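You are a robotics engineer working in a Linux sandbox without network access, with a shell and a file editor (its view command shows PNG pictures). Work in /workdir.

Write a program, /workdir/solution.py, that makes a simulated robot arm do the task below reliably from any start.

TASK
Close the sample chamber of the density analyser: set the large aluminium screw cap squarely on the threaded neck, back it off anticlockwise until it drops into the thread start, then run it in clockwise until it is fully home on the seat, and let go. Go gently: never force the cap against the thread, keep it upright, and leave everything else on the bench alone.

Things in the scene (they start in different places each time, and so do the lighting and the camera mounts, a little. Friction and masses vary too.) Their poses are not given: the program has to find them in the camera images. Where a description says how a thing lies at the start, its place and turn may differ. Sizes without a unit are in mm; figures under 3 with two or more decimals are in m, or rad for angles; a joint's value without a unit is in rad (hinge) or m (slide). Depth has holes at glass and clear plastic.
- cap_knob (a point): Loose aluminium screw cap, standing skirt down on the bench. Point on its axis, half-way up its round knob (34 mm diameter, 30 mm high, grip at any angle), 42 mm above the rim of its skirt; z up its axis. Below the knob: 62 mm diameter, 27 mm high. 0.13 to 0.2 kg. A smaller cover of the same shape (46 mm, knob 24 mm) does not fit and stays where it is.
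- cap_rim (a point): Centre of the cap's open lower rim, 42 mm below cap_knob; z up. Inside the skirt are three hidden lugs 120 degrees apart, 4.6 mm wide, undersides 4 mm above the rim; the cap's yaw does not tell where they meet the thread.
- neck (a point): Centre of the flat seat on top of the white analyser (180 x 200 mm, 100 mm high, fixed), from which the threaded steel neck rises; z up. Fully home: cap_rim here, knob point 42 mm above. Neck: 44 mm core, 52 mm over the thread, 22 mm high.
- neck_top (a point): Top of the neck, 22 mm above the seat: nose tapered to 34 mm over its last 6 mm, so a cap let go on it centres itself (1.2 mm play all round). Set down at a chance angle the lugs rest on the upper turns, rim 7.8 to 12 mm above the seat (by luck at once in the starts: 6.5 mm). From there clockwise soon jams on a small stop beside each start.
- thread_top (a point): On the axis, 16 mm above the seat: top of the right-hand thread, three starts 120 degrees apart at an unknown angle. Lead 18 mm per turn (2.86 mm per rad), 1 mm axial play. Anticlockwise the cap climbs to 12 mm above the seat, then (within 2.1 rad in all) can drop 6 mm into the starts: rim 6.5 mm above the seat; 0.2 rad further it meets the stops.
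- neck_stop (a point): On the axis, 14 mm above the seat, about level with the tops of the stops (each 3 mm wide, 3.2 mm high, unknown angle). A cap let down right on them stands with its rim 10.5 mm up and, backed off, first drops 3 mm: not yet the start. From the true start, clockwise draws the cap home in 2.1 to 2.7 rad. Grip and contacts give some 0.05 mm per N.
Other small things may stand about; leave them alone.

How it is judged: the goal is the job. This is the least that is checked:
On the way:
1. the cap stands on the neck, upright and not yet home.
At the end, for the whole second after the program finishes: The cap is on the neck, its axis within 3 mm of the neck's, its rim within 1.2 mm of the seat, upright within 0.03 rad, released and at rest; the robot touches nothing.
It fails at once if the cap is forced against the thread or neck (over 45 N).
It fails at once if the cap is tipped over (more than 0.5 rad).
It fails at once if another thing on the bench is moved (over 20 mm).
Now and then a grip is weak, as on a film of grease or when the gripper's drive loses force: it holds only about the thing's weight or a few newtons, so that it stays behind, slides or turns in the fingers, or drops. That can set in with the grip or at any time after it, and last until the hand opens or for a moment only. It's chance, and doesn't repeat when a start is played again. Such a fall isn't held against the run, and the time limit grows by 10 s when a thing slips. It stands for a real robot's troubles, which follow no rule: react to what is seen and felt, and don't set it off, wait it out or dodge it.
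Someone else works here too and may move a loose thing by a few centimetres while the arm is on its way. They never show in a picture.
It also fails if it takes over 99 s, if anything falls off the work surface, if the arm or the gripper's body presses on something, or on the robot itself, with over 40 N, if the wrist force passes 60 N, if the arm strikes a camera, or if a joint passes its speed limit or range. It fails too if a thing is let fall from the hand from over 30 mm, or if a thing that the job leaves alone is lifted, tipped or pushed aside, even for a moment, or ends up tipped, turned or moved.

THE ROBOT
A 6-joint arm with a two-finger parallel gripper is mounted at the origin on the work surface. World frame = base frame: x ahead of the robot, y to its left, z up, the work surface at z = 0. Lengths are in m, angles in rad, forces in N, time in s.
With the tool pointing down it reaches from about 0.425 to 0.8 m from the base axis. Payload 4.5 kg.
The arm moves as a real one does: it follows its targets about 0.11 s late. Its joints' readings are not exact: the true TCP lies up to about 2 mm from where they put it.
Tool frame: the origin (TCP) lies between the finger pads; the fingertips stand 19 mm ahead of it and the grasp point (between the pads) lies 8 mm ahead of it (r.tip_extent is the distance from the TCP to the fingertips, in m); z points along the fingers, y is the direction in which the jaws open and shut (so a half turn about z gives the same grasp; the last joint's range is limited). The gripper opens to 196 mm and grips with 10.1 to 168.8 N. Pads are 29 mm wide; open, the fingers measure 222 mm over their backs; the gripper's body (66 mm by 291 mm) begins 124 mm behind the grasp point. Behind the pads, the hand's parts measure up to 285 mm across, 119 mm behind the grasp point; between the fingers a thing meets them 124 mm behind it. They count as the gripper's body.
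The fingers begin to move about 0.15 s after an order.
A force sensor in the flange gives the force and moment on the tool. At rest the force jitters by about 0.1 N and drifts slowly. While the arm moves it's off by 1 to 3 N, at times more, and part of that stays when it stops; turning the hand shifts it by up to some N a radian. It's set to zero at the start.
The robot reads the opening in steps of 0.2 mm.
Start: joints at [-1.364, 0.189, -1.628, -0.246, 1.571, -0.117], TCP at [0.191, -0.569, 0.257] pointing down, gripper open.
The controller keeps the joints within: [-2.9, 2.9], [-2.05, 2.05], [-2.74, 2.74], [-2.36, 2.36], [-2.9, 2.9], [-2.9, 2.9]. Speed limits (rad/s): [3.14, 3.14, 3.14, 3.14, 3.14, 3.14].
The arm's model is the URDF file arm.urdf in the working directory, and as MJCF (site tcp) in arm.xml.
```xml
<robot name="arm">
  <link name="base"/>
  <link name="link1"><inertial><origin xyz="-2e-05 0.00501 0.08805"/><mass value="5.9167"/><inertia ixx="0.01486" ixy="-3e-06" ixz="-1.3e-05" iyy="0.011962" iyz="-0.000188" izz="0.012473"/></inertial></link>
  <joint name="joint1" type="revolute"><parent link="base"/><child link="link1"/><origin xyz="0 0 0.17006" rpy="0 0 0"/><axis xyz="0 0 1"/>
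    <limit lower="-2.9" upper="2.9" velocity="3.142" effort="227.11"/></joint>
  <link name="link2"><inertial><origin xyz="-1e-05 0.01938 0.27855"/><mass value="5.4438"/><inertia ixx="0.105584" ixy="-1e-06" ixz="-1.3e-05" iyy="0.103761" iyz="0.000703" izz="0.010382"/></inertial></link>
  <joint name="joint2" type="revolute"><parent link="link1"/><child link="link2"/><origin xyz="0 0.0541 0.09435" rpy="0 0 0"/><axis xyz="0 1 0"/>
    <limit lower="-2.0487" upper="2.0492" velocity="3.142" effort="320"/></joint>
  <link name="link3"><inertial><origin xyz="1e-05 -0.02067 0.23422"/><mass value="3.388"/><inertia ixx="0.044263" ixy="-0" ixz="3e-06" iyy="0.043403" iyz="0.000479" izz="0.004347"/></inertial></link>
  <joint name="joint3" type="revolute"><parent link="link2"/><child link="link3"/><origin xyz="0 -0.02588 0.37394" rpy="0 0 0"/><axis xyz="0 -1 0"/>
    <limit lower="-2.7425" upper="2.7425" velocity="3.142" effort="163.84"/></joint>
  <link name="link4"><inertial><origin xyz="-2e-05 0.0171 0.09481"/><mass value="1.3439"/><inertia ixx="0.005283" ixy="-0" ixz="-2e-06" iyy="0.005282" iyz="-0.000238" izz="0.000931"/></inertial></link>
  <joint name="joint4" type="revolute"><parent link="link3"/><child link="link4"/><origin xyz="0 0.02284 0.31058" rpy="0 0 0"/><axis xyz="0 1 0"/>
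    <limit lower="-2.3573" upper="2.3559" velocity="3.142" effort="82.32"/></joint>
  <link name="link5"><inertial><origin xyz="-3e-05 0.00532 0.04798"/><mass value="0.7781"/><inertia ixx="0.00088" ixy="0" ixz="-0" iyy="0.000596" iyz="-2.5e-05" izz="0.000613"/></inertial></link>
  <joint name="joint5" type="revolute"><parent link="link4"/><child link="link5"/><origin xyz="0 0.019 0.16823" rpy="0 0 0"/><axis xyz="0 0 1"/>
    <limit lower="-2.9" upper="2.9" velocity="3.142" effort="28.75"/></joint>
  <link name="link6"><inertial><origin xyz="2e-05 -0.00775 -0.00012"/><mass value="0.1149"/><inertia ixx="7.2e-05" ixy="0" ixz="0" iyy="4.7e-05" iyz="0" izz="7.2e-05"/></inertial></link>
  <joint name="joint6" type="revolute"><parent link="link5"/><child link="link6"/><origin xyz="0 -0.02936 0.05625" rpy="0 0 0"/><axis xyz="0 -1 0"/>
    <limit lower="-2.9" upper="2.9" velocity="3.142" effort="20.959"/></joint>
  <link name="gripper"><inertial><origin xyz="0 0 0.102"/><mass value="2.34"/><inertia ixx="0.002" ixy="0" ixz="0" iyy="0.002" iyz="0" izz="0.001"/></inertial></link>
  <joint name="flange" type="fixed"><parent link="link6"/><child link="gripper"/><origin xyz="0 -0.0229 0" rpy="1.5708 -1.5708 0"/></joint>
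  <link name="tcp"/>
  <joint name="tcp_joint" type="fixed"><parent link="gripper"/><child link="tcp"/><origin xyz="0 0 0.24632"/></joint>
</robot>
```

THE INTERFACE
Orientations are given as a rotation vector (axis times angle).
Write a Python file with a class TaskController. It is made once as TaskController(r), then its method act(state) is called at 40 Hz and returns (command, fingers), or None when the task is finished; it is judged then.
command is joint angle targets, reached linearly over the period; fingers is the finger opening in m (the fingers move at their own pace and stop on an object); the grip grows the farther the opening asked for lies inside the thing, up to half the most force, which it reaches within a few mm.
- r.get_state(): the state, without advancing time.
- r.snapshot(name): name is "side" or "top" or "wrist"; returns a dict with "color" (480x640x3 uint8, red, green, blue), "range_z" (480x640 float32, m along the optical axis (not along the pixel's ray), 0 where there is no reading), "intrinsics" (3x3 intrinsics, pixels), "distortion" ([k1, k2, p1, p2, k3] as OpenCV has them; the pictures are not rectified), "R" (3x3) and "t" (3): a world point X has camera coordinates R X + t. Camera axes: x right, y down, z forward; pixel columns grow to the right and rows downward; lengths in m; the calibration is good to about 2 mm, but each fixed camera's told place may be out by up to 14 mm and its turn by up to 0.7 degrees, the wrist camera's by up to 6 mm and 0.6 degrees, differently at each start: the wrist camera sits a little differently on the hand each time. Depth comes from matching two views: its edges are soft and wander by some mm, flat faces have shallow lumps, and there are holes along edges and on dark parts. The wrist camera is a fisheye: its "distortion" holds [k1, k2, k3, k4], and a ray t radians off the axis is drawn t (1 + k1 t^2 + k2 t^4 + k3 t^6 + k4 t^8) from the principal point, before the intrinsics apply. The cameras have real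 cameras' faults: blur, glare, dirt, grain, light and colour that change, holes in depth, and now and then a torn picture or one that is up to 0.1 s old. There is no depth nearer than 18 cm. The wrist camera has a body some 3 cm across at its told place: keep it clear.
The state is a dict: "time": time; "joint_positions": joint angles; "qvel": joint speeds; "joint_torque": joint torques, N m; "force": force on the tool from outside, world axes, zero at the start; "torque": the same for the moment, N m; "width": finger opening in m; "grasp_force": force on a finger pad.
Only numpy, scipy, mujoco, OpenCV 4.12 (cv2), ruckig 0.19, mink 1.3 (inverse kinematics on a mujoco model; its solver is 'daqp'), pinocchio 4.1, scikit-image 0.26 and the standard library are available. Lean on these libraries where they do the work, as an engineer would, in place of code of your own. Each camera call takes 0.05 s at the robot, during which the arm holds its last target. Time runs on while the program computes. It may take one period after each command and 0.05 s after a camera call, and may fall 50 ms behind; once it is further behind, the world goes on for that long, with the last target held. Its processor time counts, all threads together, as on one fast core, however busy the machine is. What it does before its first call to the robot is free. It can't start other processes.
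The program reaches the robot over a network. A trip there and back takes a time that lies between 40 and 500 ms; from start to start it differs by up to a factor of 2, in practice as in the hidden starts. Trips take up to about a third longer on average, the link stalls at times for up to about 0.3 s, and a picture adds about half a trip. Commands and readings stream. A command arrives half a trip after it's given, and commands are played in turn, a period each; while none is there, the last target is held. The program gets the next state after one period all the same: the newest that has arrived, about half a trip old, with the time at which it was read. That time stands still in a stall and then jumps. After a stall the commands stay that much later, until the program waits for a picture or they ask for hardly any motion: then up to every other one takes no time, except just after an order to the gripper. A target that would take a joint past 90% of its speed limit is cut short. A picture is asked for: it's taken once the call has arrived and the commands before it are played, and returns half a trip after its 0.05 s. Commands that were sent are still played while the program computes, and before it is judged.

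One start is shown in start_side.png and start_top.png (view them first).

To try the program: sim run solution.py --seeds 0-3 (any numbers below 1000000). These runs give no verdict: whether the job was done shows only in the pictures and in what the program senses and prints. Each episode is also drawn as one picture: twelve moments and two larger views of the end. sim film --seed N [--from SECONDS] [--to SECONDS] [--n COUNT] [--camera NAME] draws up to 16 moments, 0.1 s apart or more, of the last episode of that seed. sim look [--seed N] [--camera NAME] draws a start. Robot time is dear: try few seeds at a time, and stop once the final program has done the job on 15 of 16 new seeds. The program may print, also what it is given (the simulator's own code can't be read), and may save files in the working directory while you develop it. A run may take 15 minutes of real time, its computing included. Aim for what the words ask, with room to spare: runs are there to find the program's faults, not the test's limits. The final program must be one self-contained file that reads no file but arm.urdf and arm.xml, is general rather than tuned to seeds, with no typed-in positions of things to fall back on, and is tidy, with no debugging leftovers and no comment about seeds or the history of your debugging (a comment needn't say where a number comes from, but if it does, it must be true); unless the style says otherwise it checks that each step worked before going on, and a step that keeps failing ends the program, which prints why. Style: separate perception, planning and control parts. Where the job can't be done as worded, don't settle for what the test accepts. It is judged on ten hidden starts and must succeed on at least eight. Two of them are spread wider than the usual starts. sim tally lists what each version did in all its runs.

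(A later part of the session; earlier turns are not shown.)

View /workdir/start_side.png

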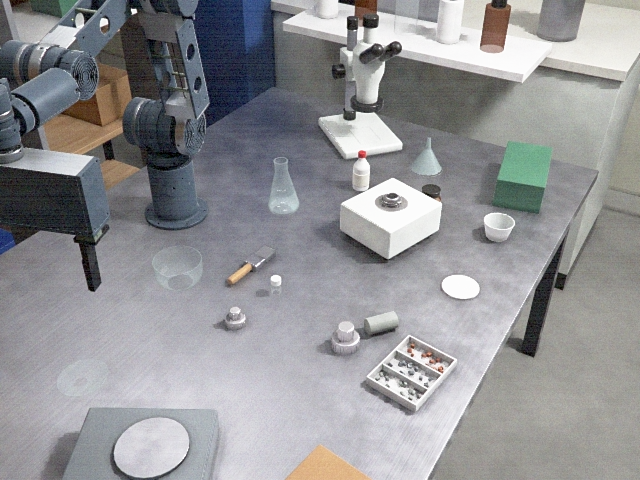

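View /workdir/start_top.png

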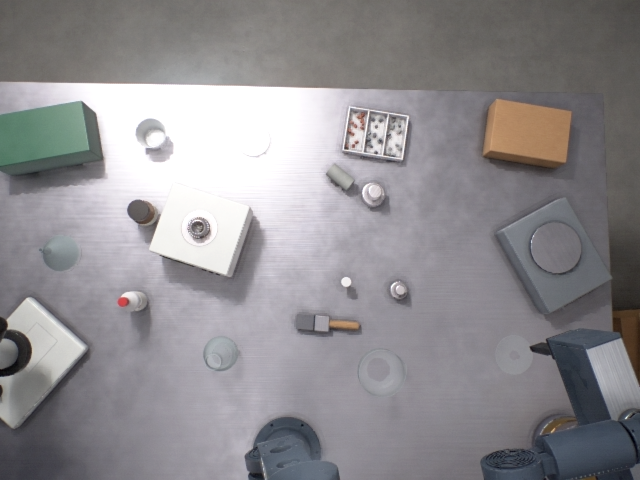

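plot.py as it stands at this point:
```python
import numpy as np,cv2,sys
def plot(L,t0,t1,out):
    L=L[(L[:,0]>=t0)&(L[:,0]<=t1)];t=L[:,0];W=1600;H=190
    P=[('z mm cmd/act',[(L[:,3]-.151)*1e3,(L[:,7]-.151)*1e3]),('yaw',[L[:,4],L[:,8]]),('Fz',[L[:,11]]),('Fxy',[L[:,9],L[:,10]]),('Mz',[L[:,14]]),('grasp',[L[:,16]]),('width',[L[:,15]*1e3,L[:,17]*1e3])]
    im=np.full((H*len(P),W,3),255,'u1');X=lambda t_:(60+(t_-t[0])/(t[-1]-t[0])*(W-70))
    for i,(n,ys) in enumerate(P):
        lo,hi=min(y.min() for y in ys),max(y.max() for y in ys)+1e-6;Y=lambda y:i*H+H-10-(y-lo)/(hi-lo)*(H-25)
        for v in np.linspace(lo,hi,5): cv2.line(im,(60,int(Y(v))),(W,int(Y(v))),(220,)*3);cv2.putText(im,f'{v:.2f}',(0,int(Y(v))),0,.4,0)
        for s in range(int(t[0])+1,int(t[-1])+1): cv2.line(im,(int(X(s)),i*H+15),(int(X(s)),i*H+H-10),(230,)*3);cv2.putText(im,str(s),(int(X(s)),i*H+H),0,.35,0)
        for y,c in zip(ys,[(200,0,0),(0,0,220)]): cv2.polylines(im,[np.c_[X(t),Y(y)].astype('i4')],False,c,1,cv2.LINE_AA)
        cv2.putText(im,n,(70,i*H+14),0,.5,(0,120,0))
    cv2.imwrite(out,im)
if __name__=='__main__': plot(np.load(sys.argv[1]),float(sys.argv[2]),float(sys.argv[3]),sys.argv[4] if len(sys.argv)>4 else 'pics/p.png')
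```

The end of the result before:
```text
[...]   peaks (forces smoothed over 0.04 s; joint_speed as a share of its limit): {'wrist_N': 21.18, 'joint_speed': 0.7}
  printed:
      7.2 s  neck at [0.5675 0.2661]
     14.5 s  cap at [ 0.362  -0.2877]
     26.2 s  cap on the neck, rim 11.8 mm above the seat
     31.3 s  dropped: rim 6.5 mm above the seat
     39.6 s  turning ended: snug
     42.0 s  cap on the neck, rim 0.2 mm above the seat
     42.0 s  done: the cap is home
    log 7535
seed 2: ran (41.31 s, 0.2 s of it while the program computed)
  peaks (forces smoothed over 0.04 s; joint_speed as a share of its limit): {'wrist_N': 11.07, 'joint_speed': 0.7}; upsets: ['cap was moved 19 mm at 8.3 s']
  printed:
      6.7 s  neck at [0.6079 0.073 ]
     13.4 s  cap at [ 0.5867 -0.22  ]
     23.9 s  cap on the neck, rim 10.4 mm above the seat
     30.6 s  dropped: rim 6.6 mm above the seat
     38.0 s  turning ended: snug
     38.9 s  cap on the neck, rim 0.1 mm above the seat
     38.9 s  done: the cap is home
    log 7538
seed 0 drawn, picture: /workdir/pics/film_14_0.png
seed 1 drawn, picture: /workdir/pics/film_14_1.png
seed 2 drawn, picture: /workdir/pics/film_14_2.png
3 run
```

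```bash
cd /workdir; python3 plot.py data/e_7535.npy 22.5 42 pics/p1.png; python3 plot.py data/e_7538.npy 20.5 39 pics/p2.png
```

View /workdir/pics/p1.png

View /workdir/pics/p2.png

View /workdir/pics/film_14_0.png

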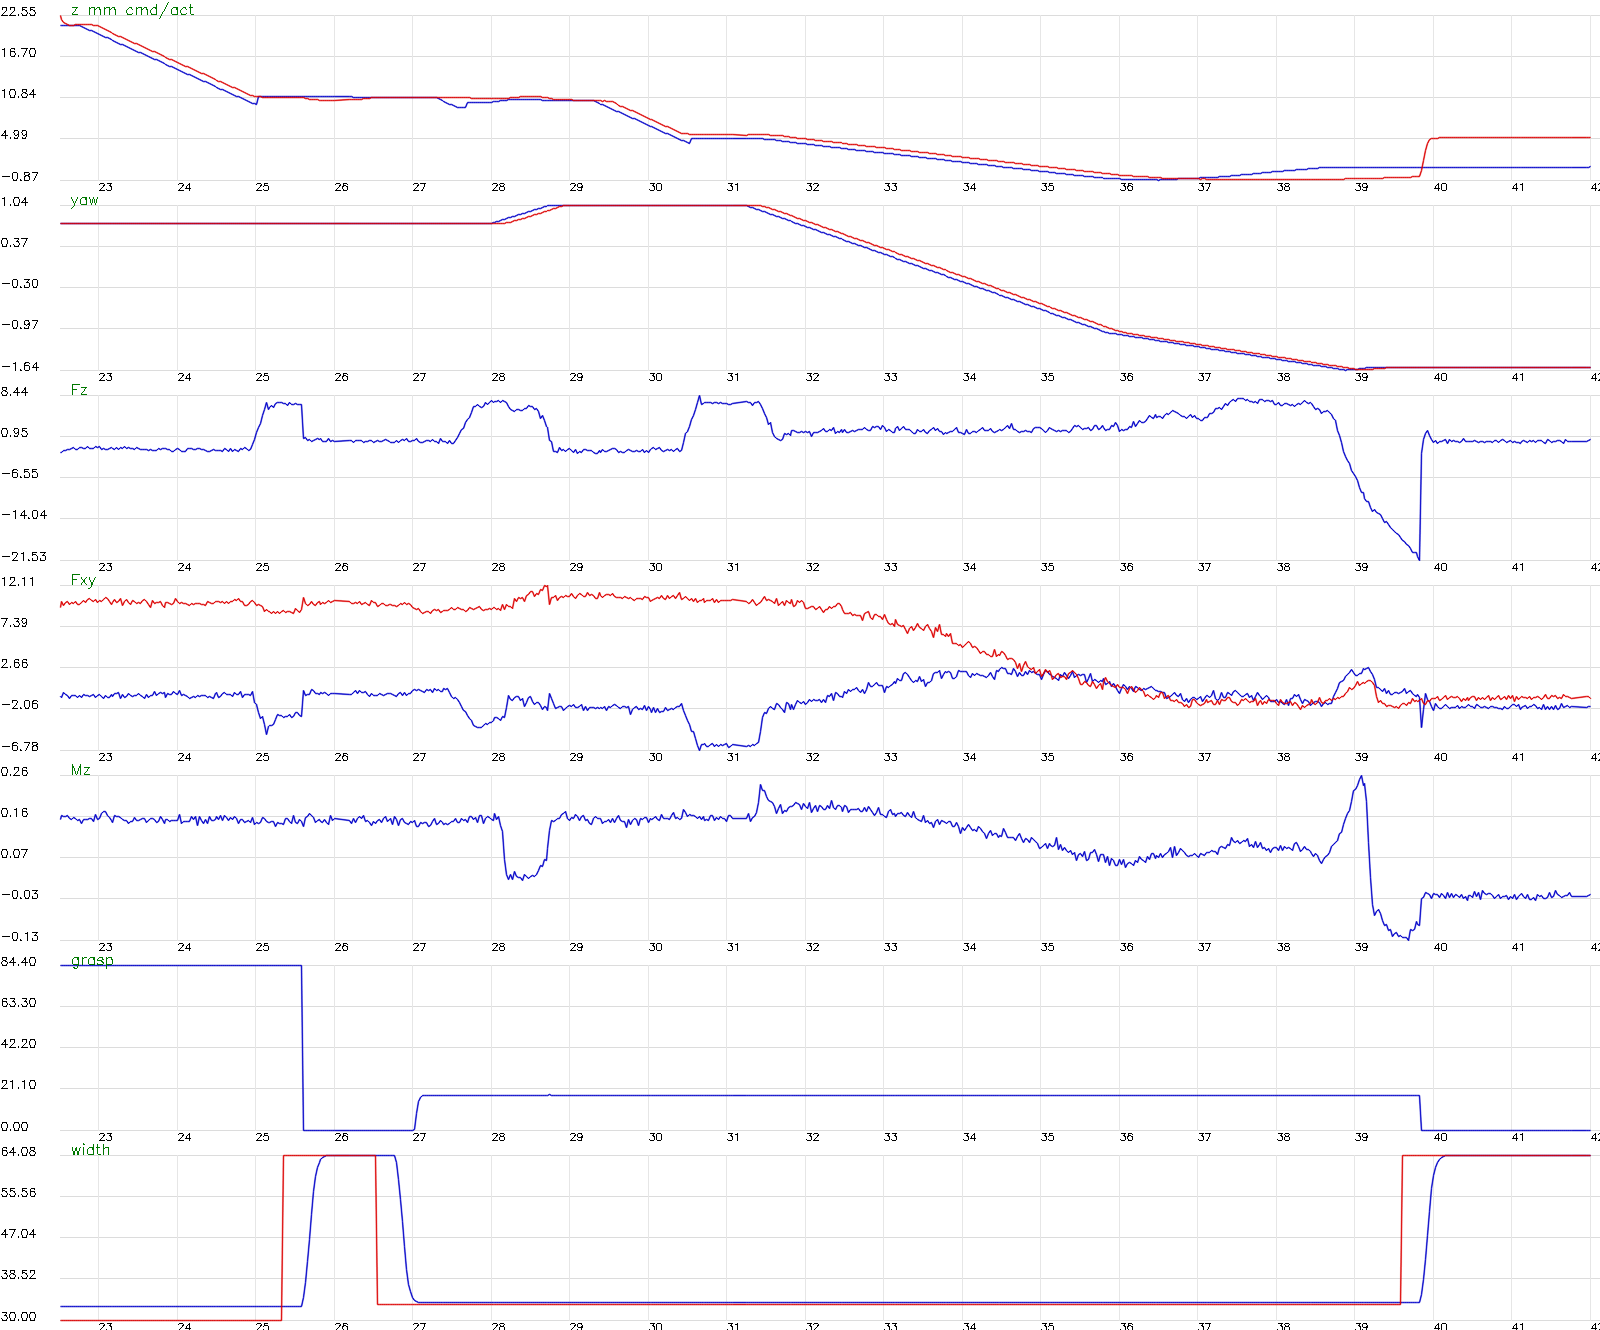

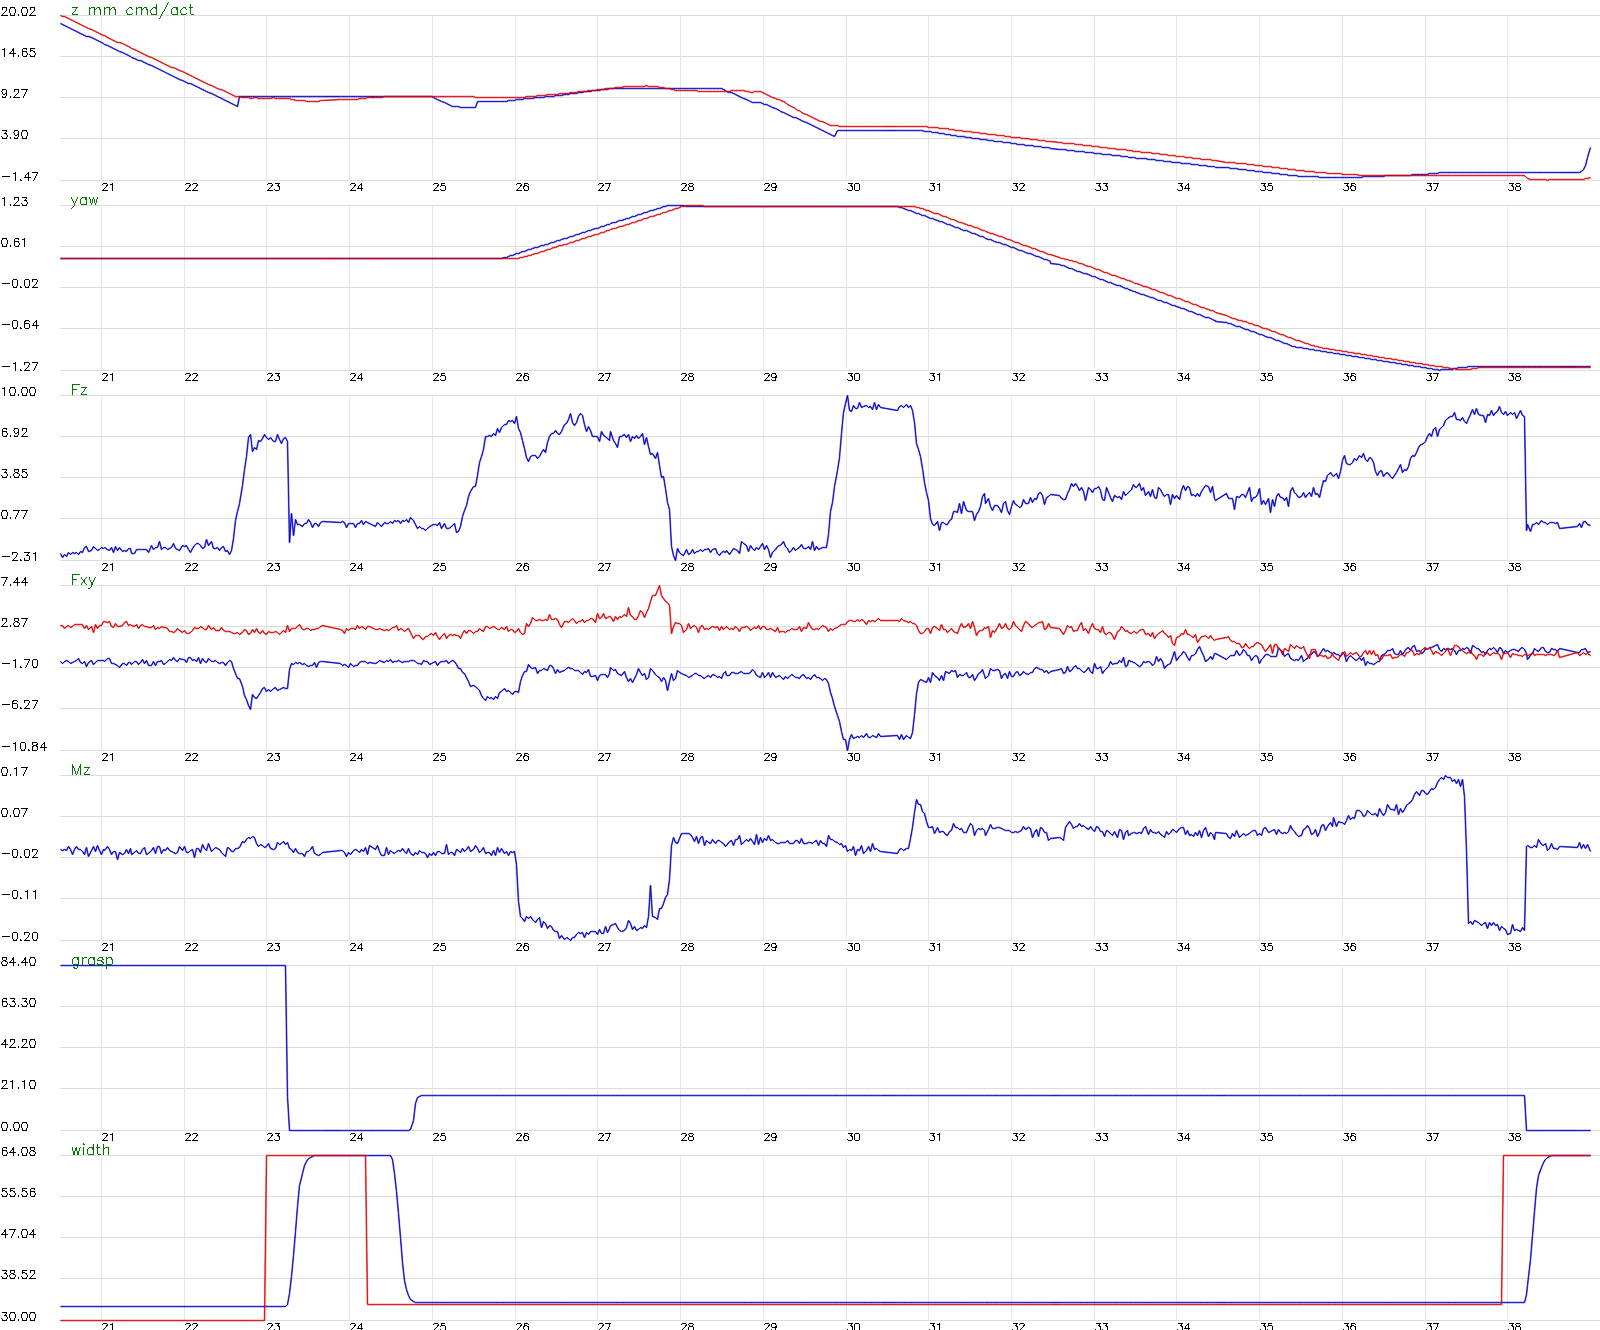

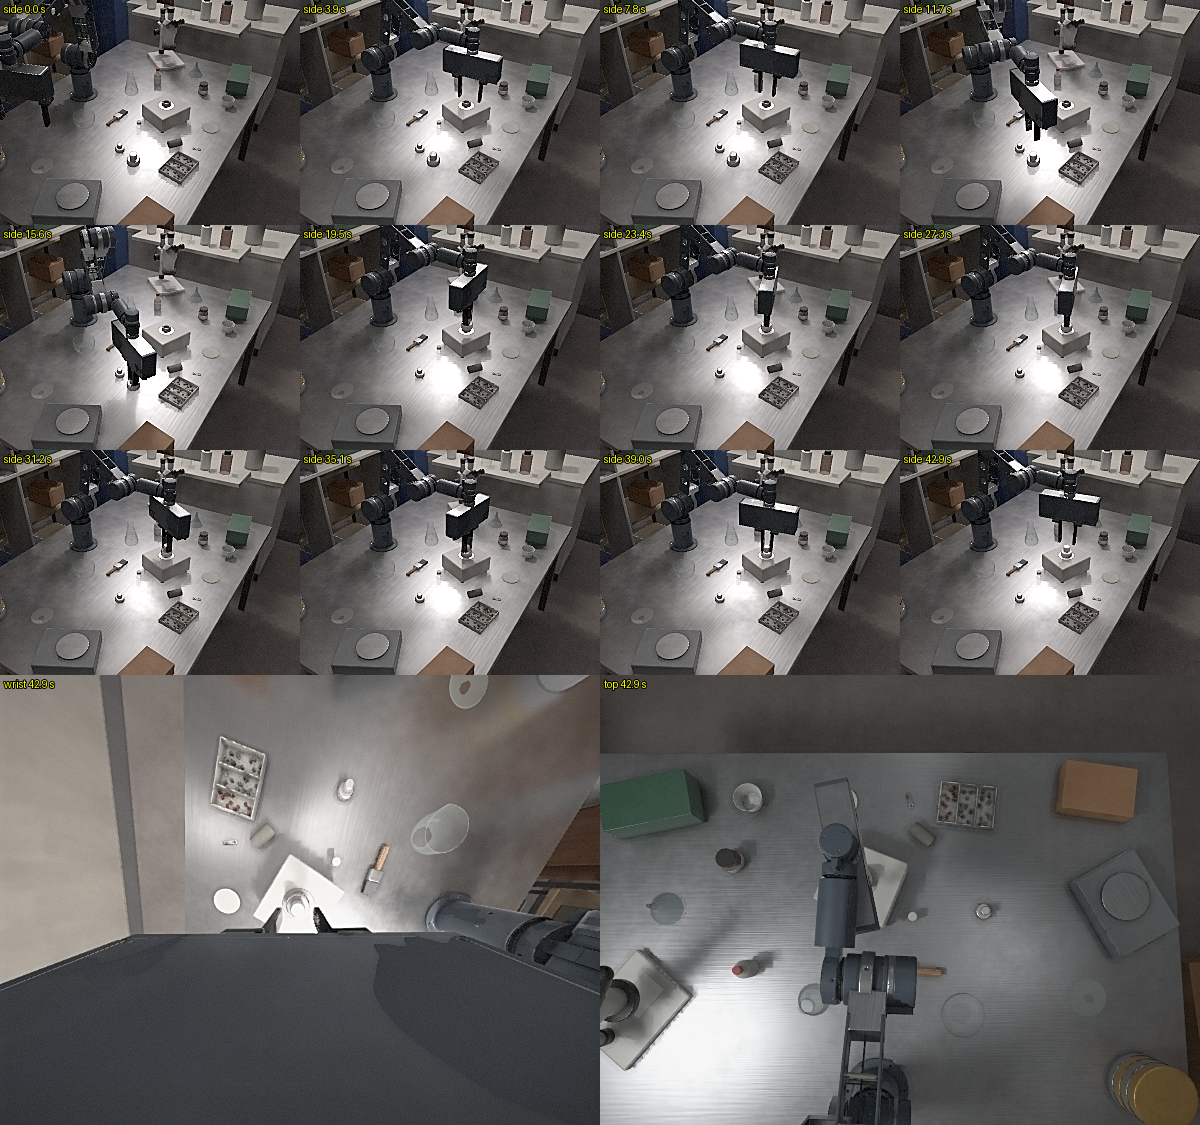

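```bash
cd /workdir; python3 -c "
import numpy as np
np.set_printoptions(precision=2,suppress=True,linewidth=200)
for f,a,b in(('7535',34.5,45),('7536',36,43)):
  L=np.load(f'data/e_{f}.npy');print('t zcmd err(xyz,yaw) F M grasp')
  for r in L[(L[:,0]>a)&(L[:,0]<b)][::8]: print(np.r_[r[0],(r[3]-.15)*1e3,(r[5:9]-r[1:5])*1e3,r[9:15],r[16]])
"
```

```text
t zcmd err(xyz,yaw) F M grasp
[34.51  2.    0.38  0.02  0.75 92.06  2.63  4.45  1.99 -0.15  0.12  0.12 17.84]
[34.71  1.76  0.38 -0.    0.71 92.06  1.65  2.54  1.76 -0.17  0.13  0.12 17.84]
[34.91  1.5   0.37 -0.02  0.71 92.07  2.25  2.61  2.3  -0.19  0.13  0.11 17.84]
[35.11  1.25  0.38 -0.03  0.71 92.1   1.89  2.34  2.53 -0.23  0.16  0.1  17.84]
[35.31  0.99  0.38 -0.05  0.71 92.07  2.05  1.65  2.05 -0.23  0.16  0.09 17.84]
[35.51  0.75  0.38 -0.04  0.72 92.09  1.74  0.77  2.62 -0.21  0.18  0.07 17.84]
[35.71  0.51  0.38 -0.03  0.71 92.08  1.14  0.25  2.92 -0.21  0.19  0.07 17.84]
[35.91  0.32  0.37 -0.05  0.63 73.32  0.47  0.58  2.82 -0.19  0.21  0.06 17.84]
[36.11  0.22  0.36 -0.04  0.56 42.98  0.19 -0.27  2.17 -0.2   0.21  0.05 17.84]
[36.31  0.15  0.3  -0.07  0.43 40.75  0.3  -0.13  3.49 -0.26  0.24  0.06 17.84]
[36.51  0.13  0.25 -0.08  0.33 40.53 -0.06 -0.79  4.46 -0.3   0.27  0.07 17.85]
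[36.71  0.25  0.18 -0.11  0.08 40.46 -0.23 -1.28  5.46 -0.4   0.37  0.09 17.85]
[36.91  0.36  0.14 -0.12 -0.07 40.44 -1.04 -1.8   4.85 -0.44  0.45  0.07 17.85]
[37.11  0.45  0.11 -0.12 -0.19 40.41 -0.58 -1.04  4.29 -0.43  0.34  0.08 17.84]
[37.31  0.58  0.03 -0.1  -0.37 40.45 -0.16 -1.06  5.88 -0.44  0.33  0.09 17.84]
[37.51  0.78 -0.   -0.07 -0.57 40.46 -0.21 -1.65  7.88 -0.38  0.33  0.11 17.84]
[37.71  1.01 -0.05 -0.05 -0.79 40.48 -1.15 -1.18  7.07 -0.34  0.28  0.09 17.84]
[37.91  1.22 -0.13 -0.03 -1.02 40.5  -0.79 -1.01  7.4  -0.3   0.3   0.09 17.83]
[38.11  1.42 -0.2  -0.03 -1.21 40.49 -1.59 -1.48  6.81 -0.25  0.3   0.09 17.83]
[38.31  1.6  -0.25 -0.01 -1.38 40.5  -1.04 -2.14  6.73 -0.23  0.3   0.08 17.83]
[38.51  1.8  -0.33 -0.02 -1.57 40.43 -1.26 -1.62  5.86 -0.19  0.25  0.07 17.83]
[38.71  1.94 -0.48 -0.05 -1.72 40.49 -1.44 -1.09  4.88 -0.12  0.12  0.09 17.81]
[38.91  1.92 -0.73 -0.13 -1.62 35.5   1.84 -0.06 -3.44  0.22 -0.89  0.17 17.77]
[ 39.11   1.92  -0.92  -0.2   -1.6  -24.39   2.58   0.92  -9.23   0.5   -1.14   0.24  17.77]
[ 39.31   1.92  -1.07  -0.26  -1.55  -9.69   0.33  -1.29 -13.07  -0.1   -0.59  -0.06  17.81]
[ 39.51   1.92  -1.07  -0.36  -1.43  -1.09  -0.18  -1.96 -16.4   -0.15  -0.31  -0.12  17.8 ]
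[ 39.71   1.92  -1.08  -0.35  -1.37  -0.36   0.07  -1.45 -19.4   -0.04  -0.38  -0.11  17.79]
[39.91  1.92  1.74  0.6   2.44  0.01 -0.36 -1.61  1.49  0.02 -0.08 -0.02  0.  ]
[40.11  1.92  2.77  0.96  4.18  0.07 -2.05 -1.    0.01  0.01  0.05 -0.02  0.  ]
[40.31  1.92  2.77  0.96  4.18  0.07 -1.74 -0.69  0.06  0.02  0.05 -0.02  0.  ]
[40.51  1.92  2.8   0.9   4.2   0.08 -1.82 -0.67 -0.06  0.01  0.06 -0.03  0.  ]
[40.71  1.92  2.8   0.88  4.18  0.04 -1.99 -0.56 -0.03  0.01  0.07 -0.02  0.  ]
[40.91  1.92  2.8   0.89  4.2   0.07 -1.77 -0.67  0.15 -0.    0.07 -0.03  0.  ]
[41.11  1.92  2.8   0.88  4.19  0.06 -2.15 -0.79 -0.3   0.01  0.04 -0.02  0.  ]
[41.31  1.92  2.79  0.89  4.19  0.08 -1.69 -0.81 -0.14 -0.01  0.06 -0.04  0.  ]
[41.51  1.92  2.81  0.89  4.2   0.06 -1.84 -0.57 -0.11  0.    0.05 -0.03  0.  ]
[41.71  1.92  2.81  0.88  4.2   0.06 -1.67 -0.68 -0.03  0.    0.07 -0.02  0.  ]
[42.08  3.87  2.81  0.88  2.25  0.05 -1.96 -0.57  0.39  0.01  0.06 -0.03  0.  ]
[ 42.27  24.63   1.86   0.57 -17.24   0.05  -1.14  -0.78  -0.65   0.01   0.06  -0.02   0.  ]
[ 42.48  47.1    0.96   0.26 -21.29   0.06  -0.61  -1.86  -0.9    0.     0.05  -0.02   0.  ]
[42.67 50.    1.4   0.4  -1.98  0.06 -2.17 -0.72  1.8   0.01  0.03 -0.02  0.  ]
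[42.88 50.    0.24  0.01  0.26  0.04 -2.18 -1.14 -0.34 -0.01  0.05 -0.03  0.  ]
t zcmd err(xyz,yaw) F M grasp
[ 36.02   1.6    0.53  -0.04   0.96 118.6   -6.36  -2.55   2.89  -0.28   0.29   0.08  17.84]
[ 36.22   1.35   0.53  -0.07   0.97 122.35  -6.04  -1.95   1.73  -0.28   0.28   0.07  17.84]
[ 36.42   1.08   0.53  -0.1    0.98 118.62  -5.73  -1.18   1.63  -0.31   0.27   0.08  17.84]
[ 36.62   0.82   0.54  -0.14   0.99 118.61  -4.73  -1.1    1.42  -0.33   0.25   0.07  17.84]
[ 36.82   0.55   0.56  -0.15   1.03 122.38  -2.96  -1.57   2.13  -0.37   0.18   0.07  17.83]
[ 37.02   0.3    0.59  -0.21   1.03 118.62  -1.84  -1.01   1.8   -0.42   0.17   0.06  17.83]
[ 37.22   0.09   0.59  -0.25   1.02 109.83  -1.54  -2.1    2.57  -0.47   0.16   0.05  17.84]
[37.42 -0.01  0.6  -0.3   0.88 63.05 -0.69 -1.35  2.34 -0.53  0.11  0.05 17.83]
[37.62 -0.08  0.47 -0.3   0.73 54.79 -1.17 -2.52  4.   -0.68  0.35  0.1  17.86]
[37.82  0.02  0.37 -0.29  0.46 54.37 -1.79 -1.09  5.79 -0.33  0.53  0.12 17.85]
[38.02  0.16  0.37 -0.16  0.28 54.29 -1.09 -0.86  4.46 -0.26  0.33  0.12 17.84]
[38.22  0.27  0.38  0.01  0.19 54.13  0.07 -1.83  4.65 -0.27  0.29  0.11 17.84]
[38.42  0.43  0.36  0.13  0.01 52.52  0.86 -1.02  7.31 -0.19  0.16  0.13 17.83]
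[38.62  0.51  0.33  0.19 -0.08 19.82  0.73 -0.77  8.2  -0.13  0.13  0.18 17.82]
[ 38.82   0.51   0.32   0.25  -0.08 -42.43   1.95  -0.54   8.59  -0.08   0.     0.17  17.82]
[ 39.02   0.51   0.31   0.26  -0.09 -12.29   0.98  -0.21   9.57  -0.02   0.11  -0.19  17.83]
[39.23  0.51  0.32  0.28 -0.08 -2.8   0.4   0.24  9.56 -0.02  0.13 -0.2  17.82]
[39.42  0.51  0.31  0.28 -0.09 -2.47  0.61  0.16  9.45 -0.    0.15 -0.22 17.83]
[39.62  0.51  0.22  0.27 -0.2  -2.28  2.42  0.44  1.38  0.02 -0.13  0.01  0.  ]
[39.82  0.51 -0.43  0.35 -0.73 -0.83  1.01  0.11  0.45  0.02 -0.02  0.    0.  ]
[40.02  0.51 -0.44  0.34 -0.74 -0.2   0.86 -0.11  0.2   0.02 -0.02  0.    0.  ]
[40.48  3.79 -0.21  0.25 -3.78  0.19  0.67  0.08  0.28  0.02 -0.02 -0.01  0.  ]
[ 40.67  26.98  -0.23   0.07 -25.68  -0.01   0.8   -0.34  -1.36   0.01  -0.01   0.01   0.  ]
[ 40.88  47.99  -0.15   0.02 -29.49  -0.05   0.44  -0.22  -0.76   0.01  -0.     0.     0.  ]
[41.08 50.    0.5  -0.   -7.18  0.01  0.84 -0.45  1.17  0.02 -0.02 -0.    0.  ]
[41.27 50.    0.09  0.02 -0.19 -0.01  1.18 -0.08 -0.23  0.02 -0.01 -0.    0.  ]
```

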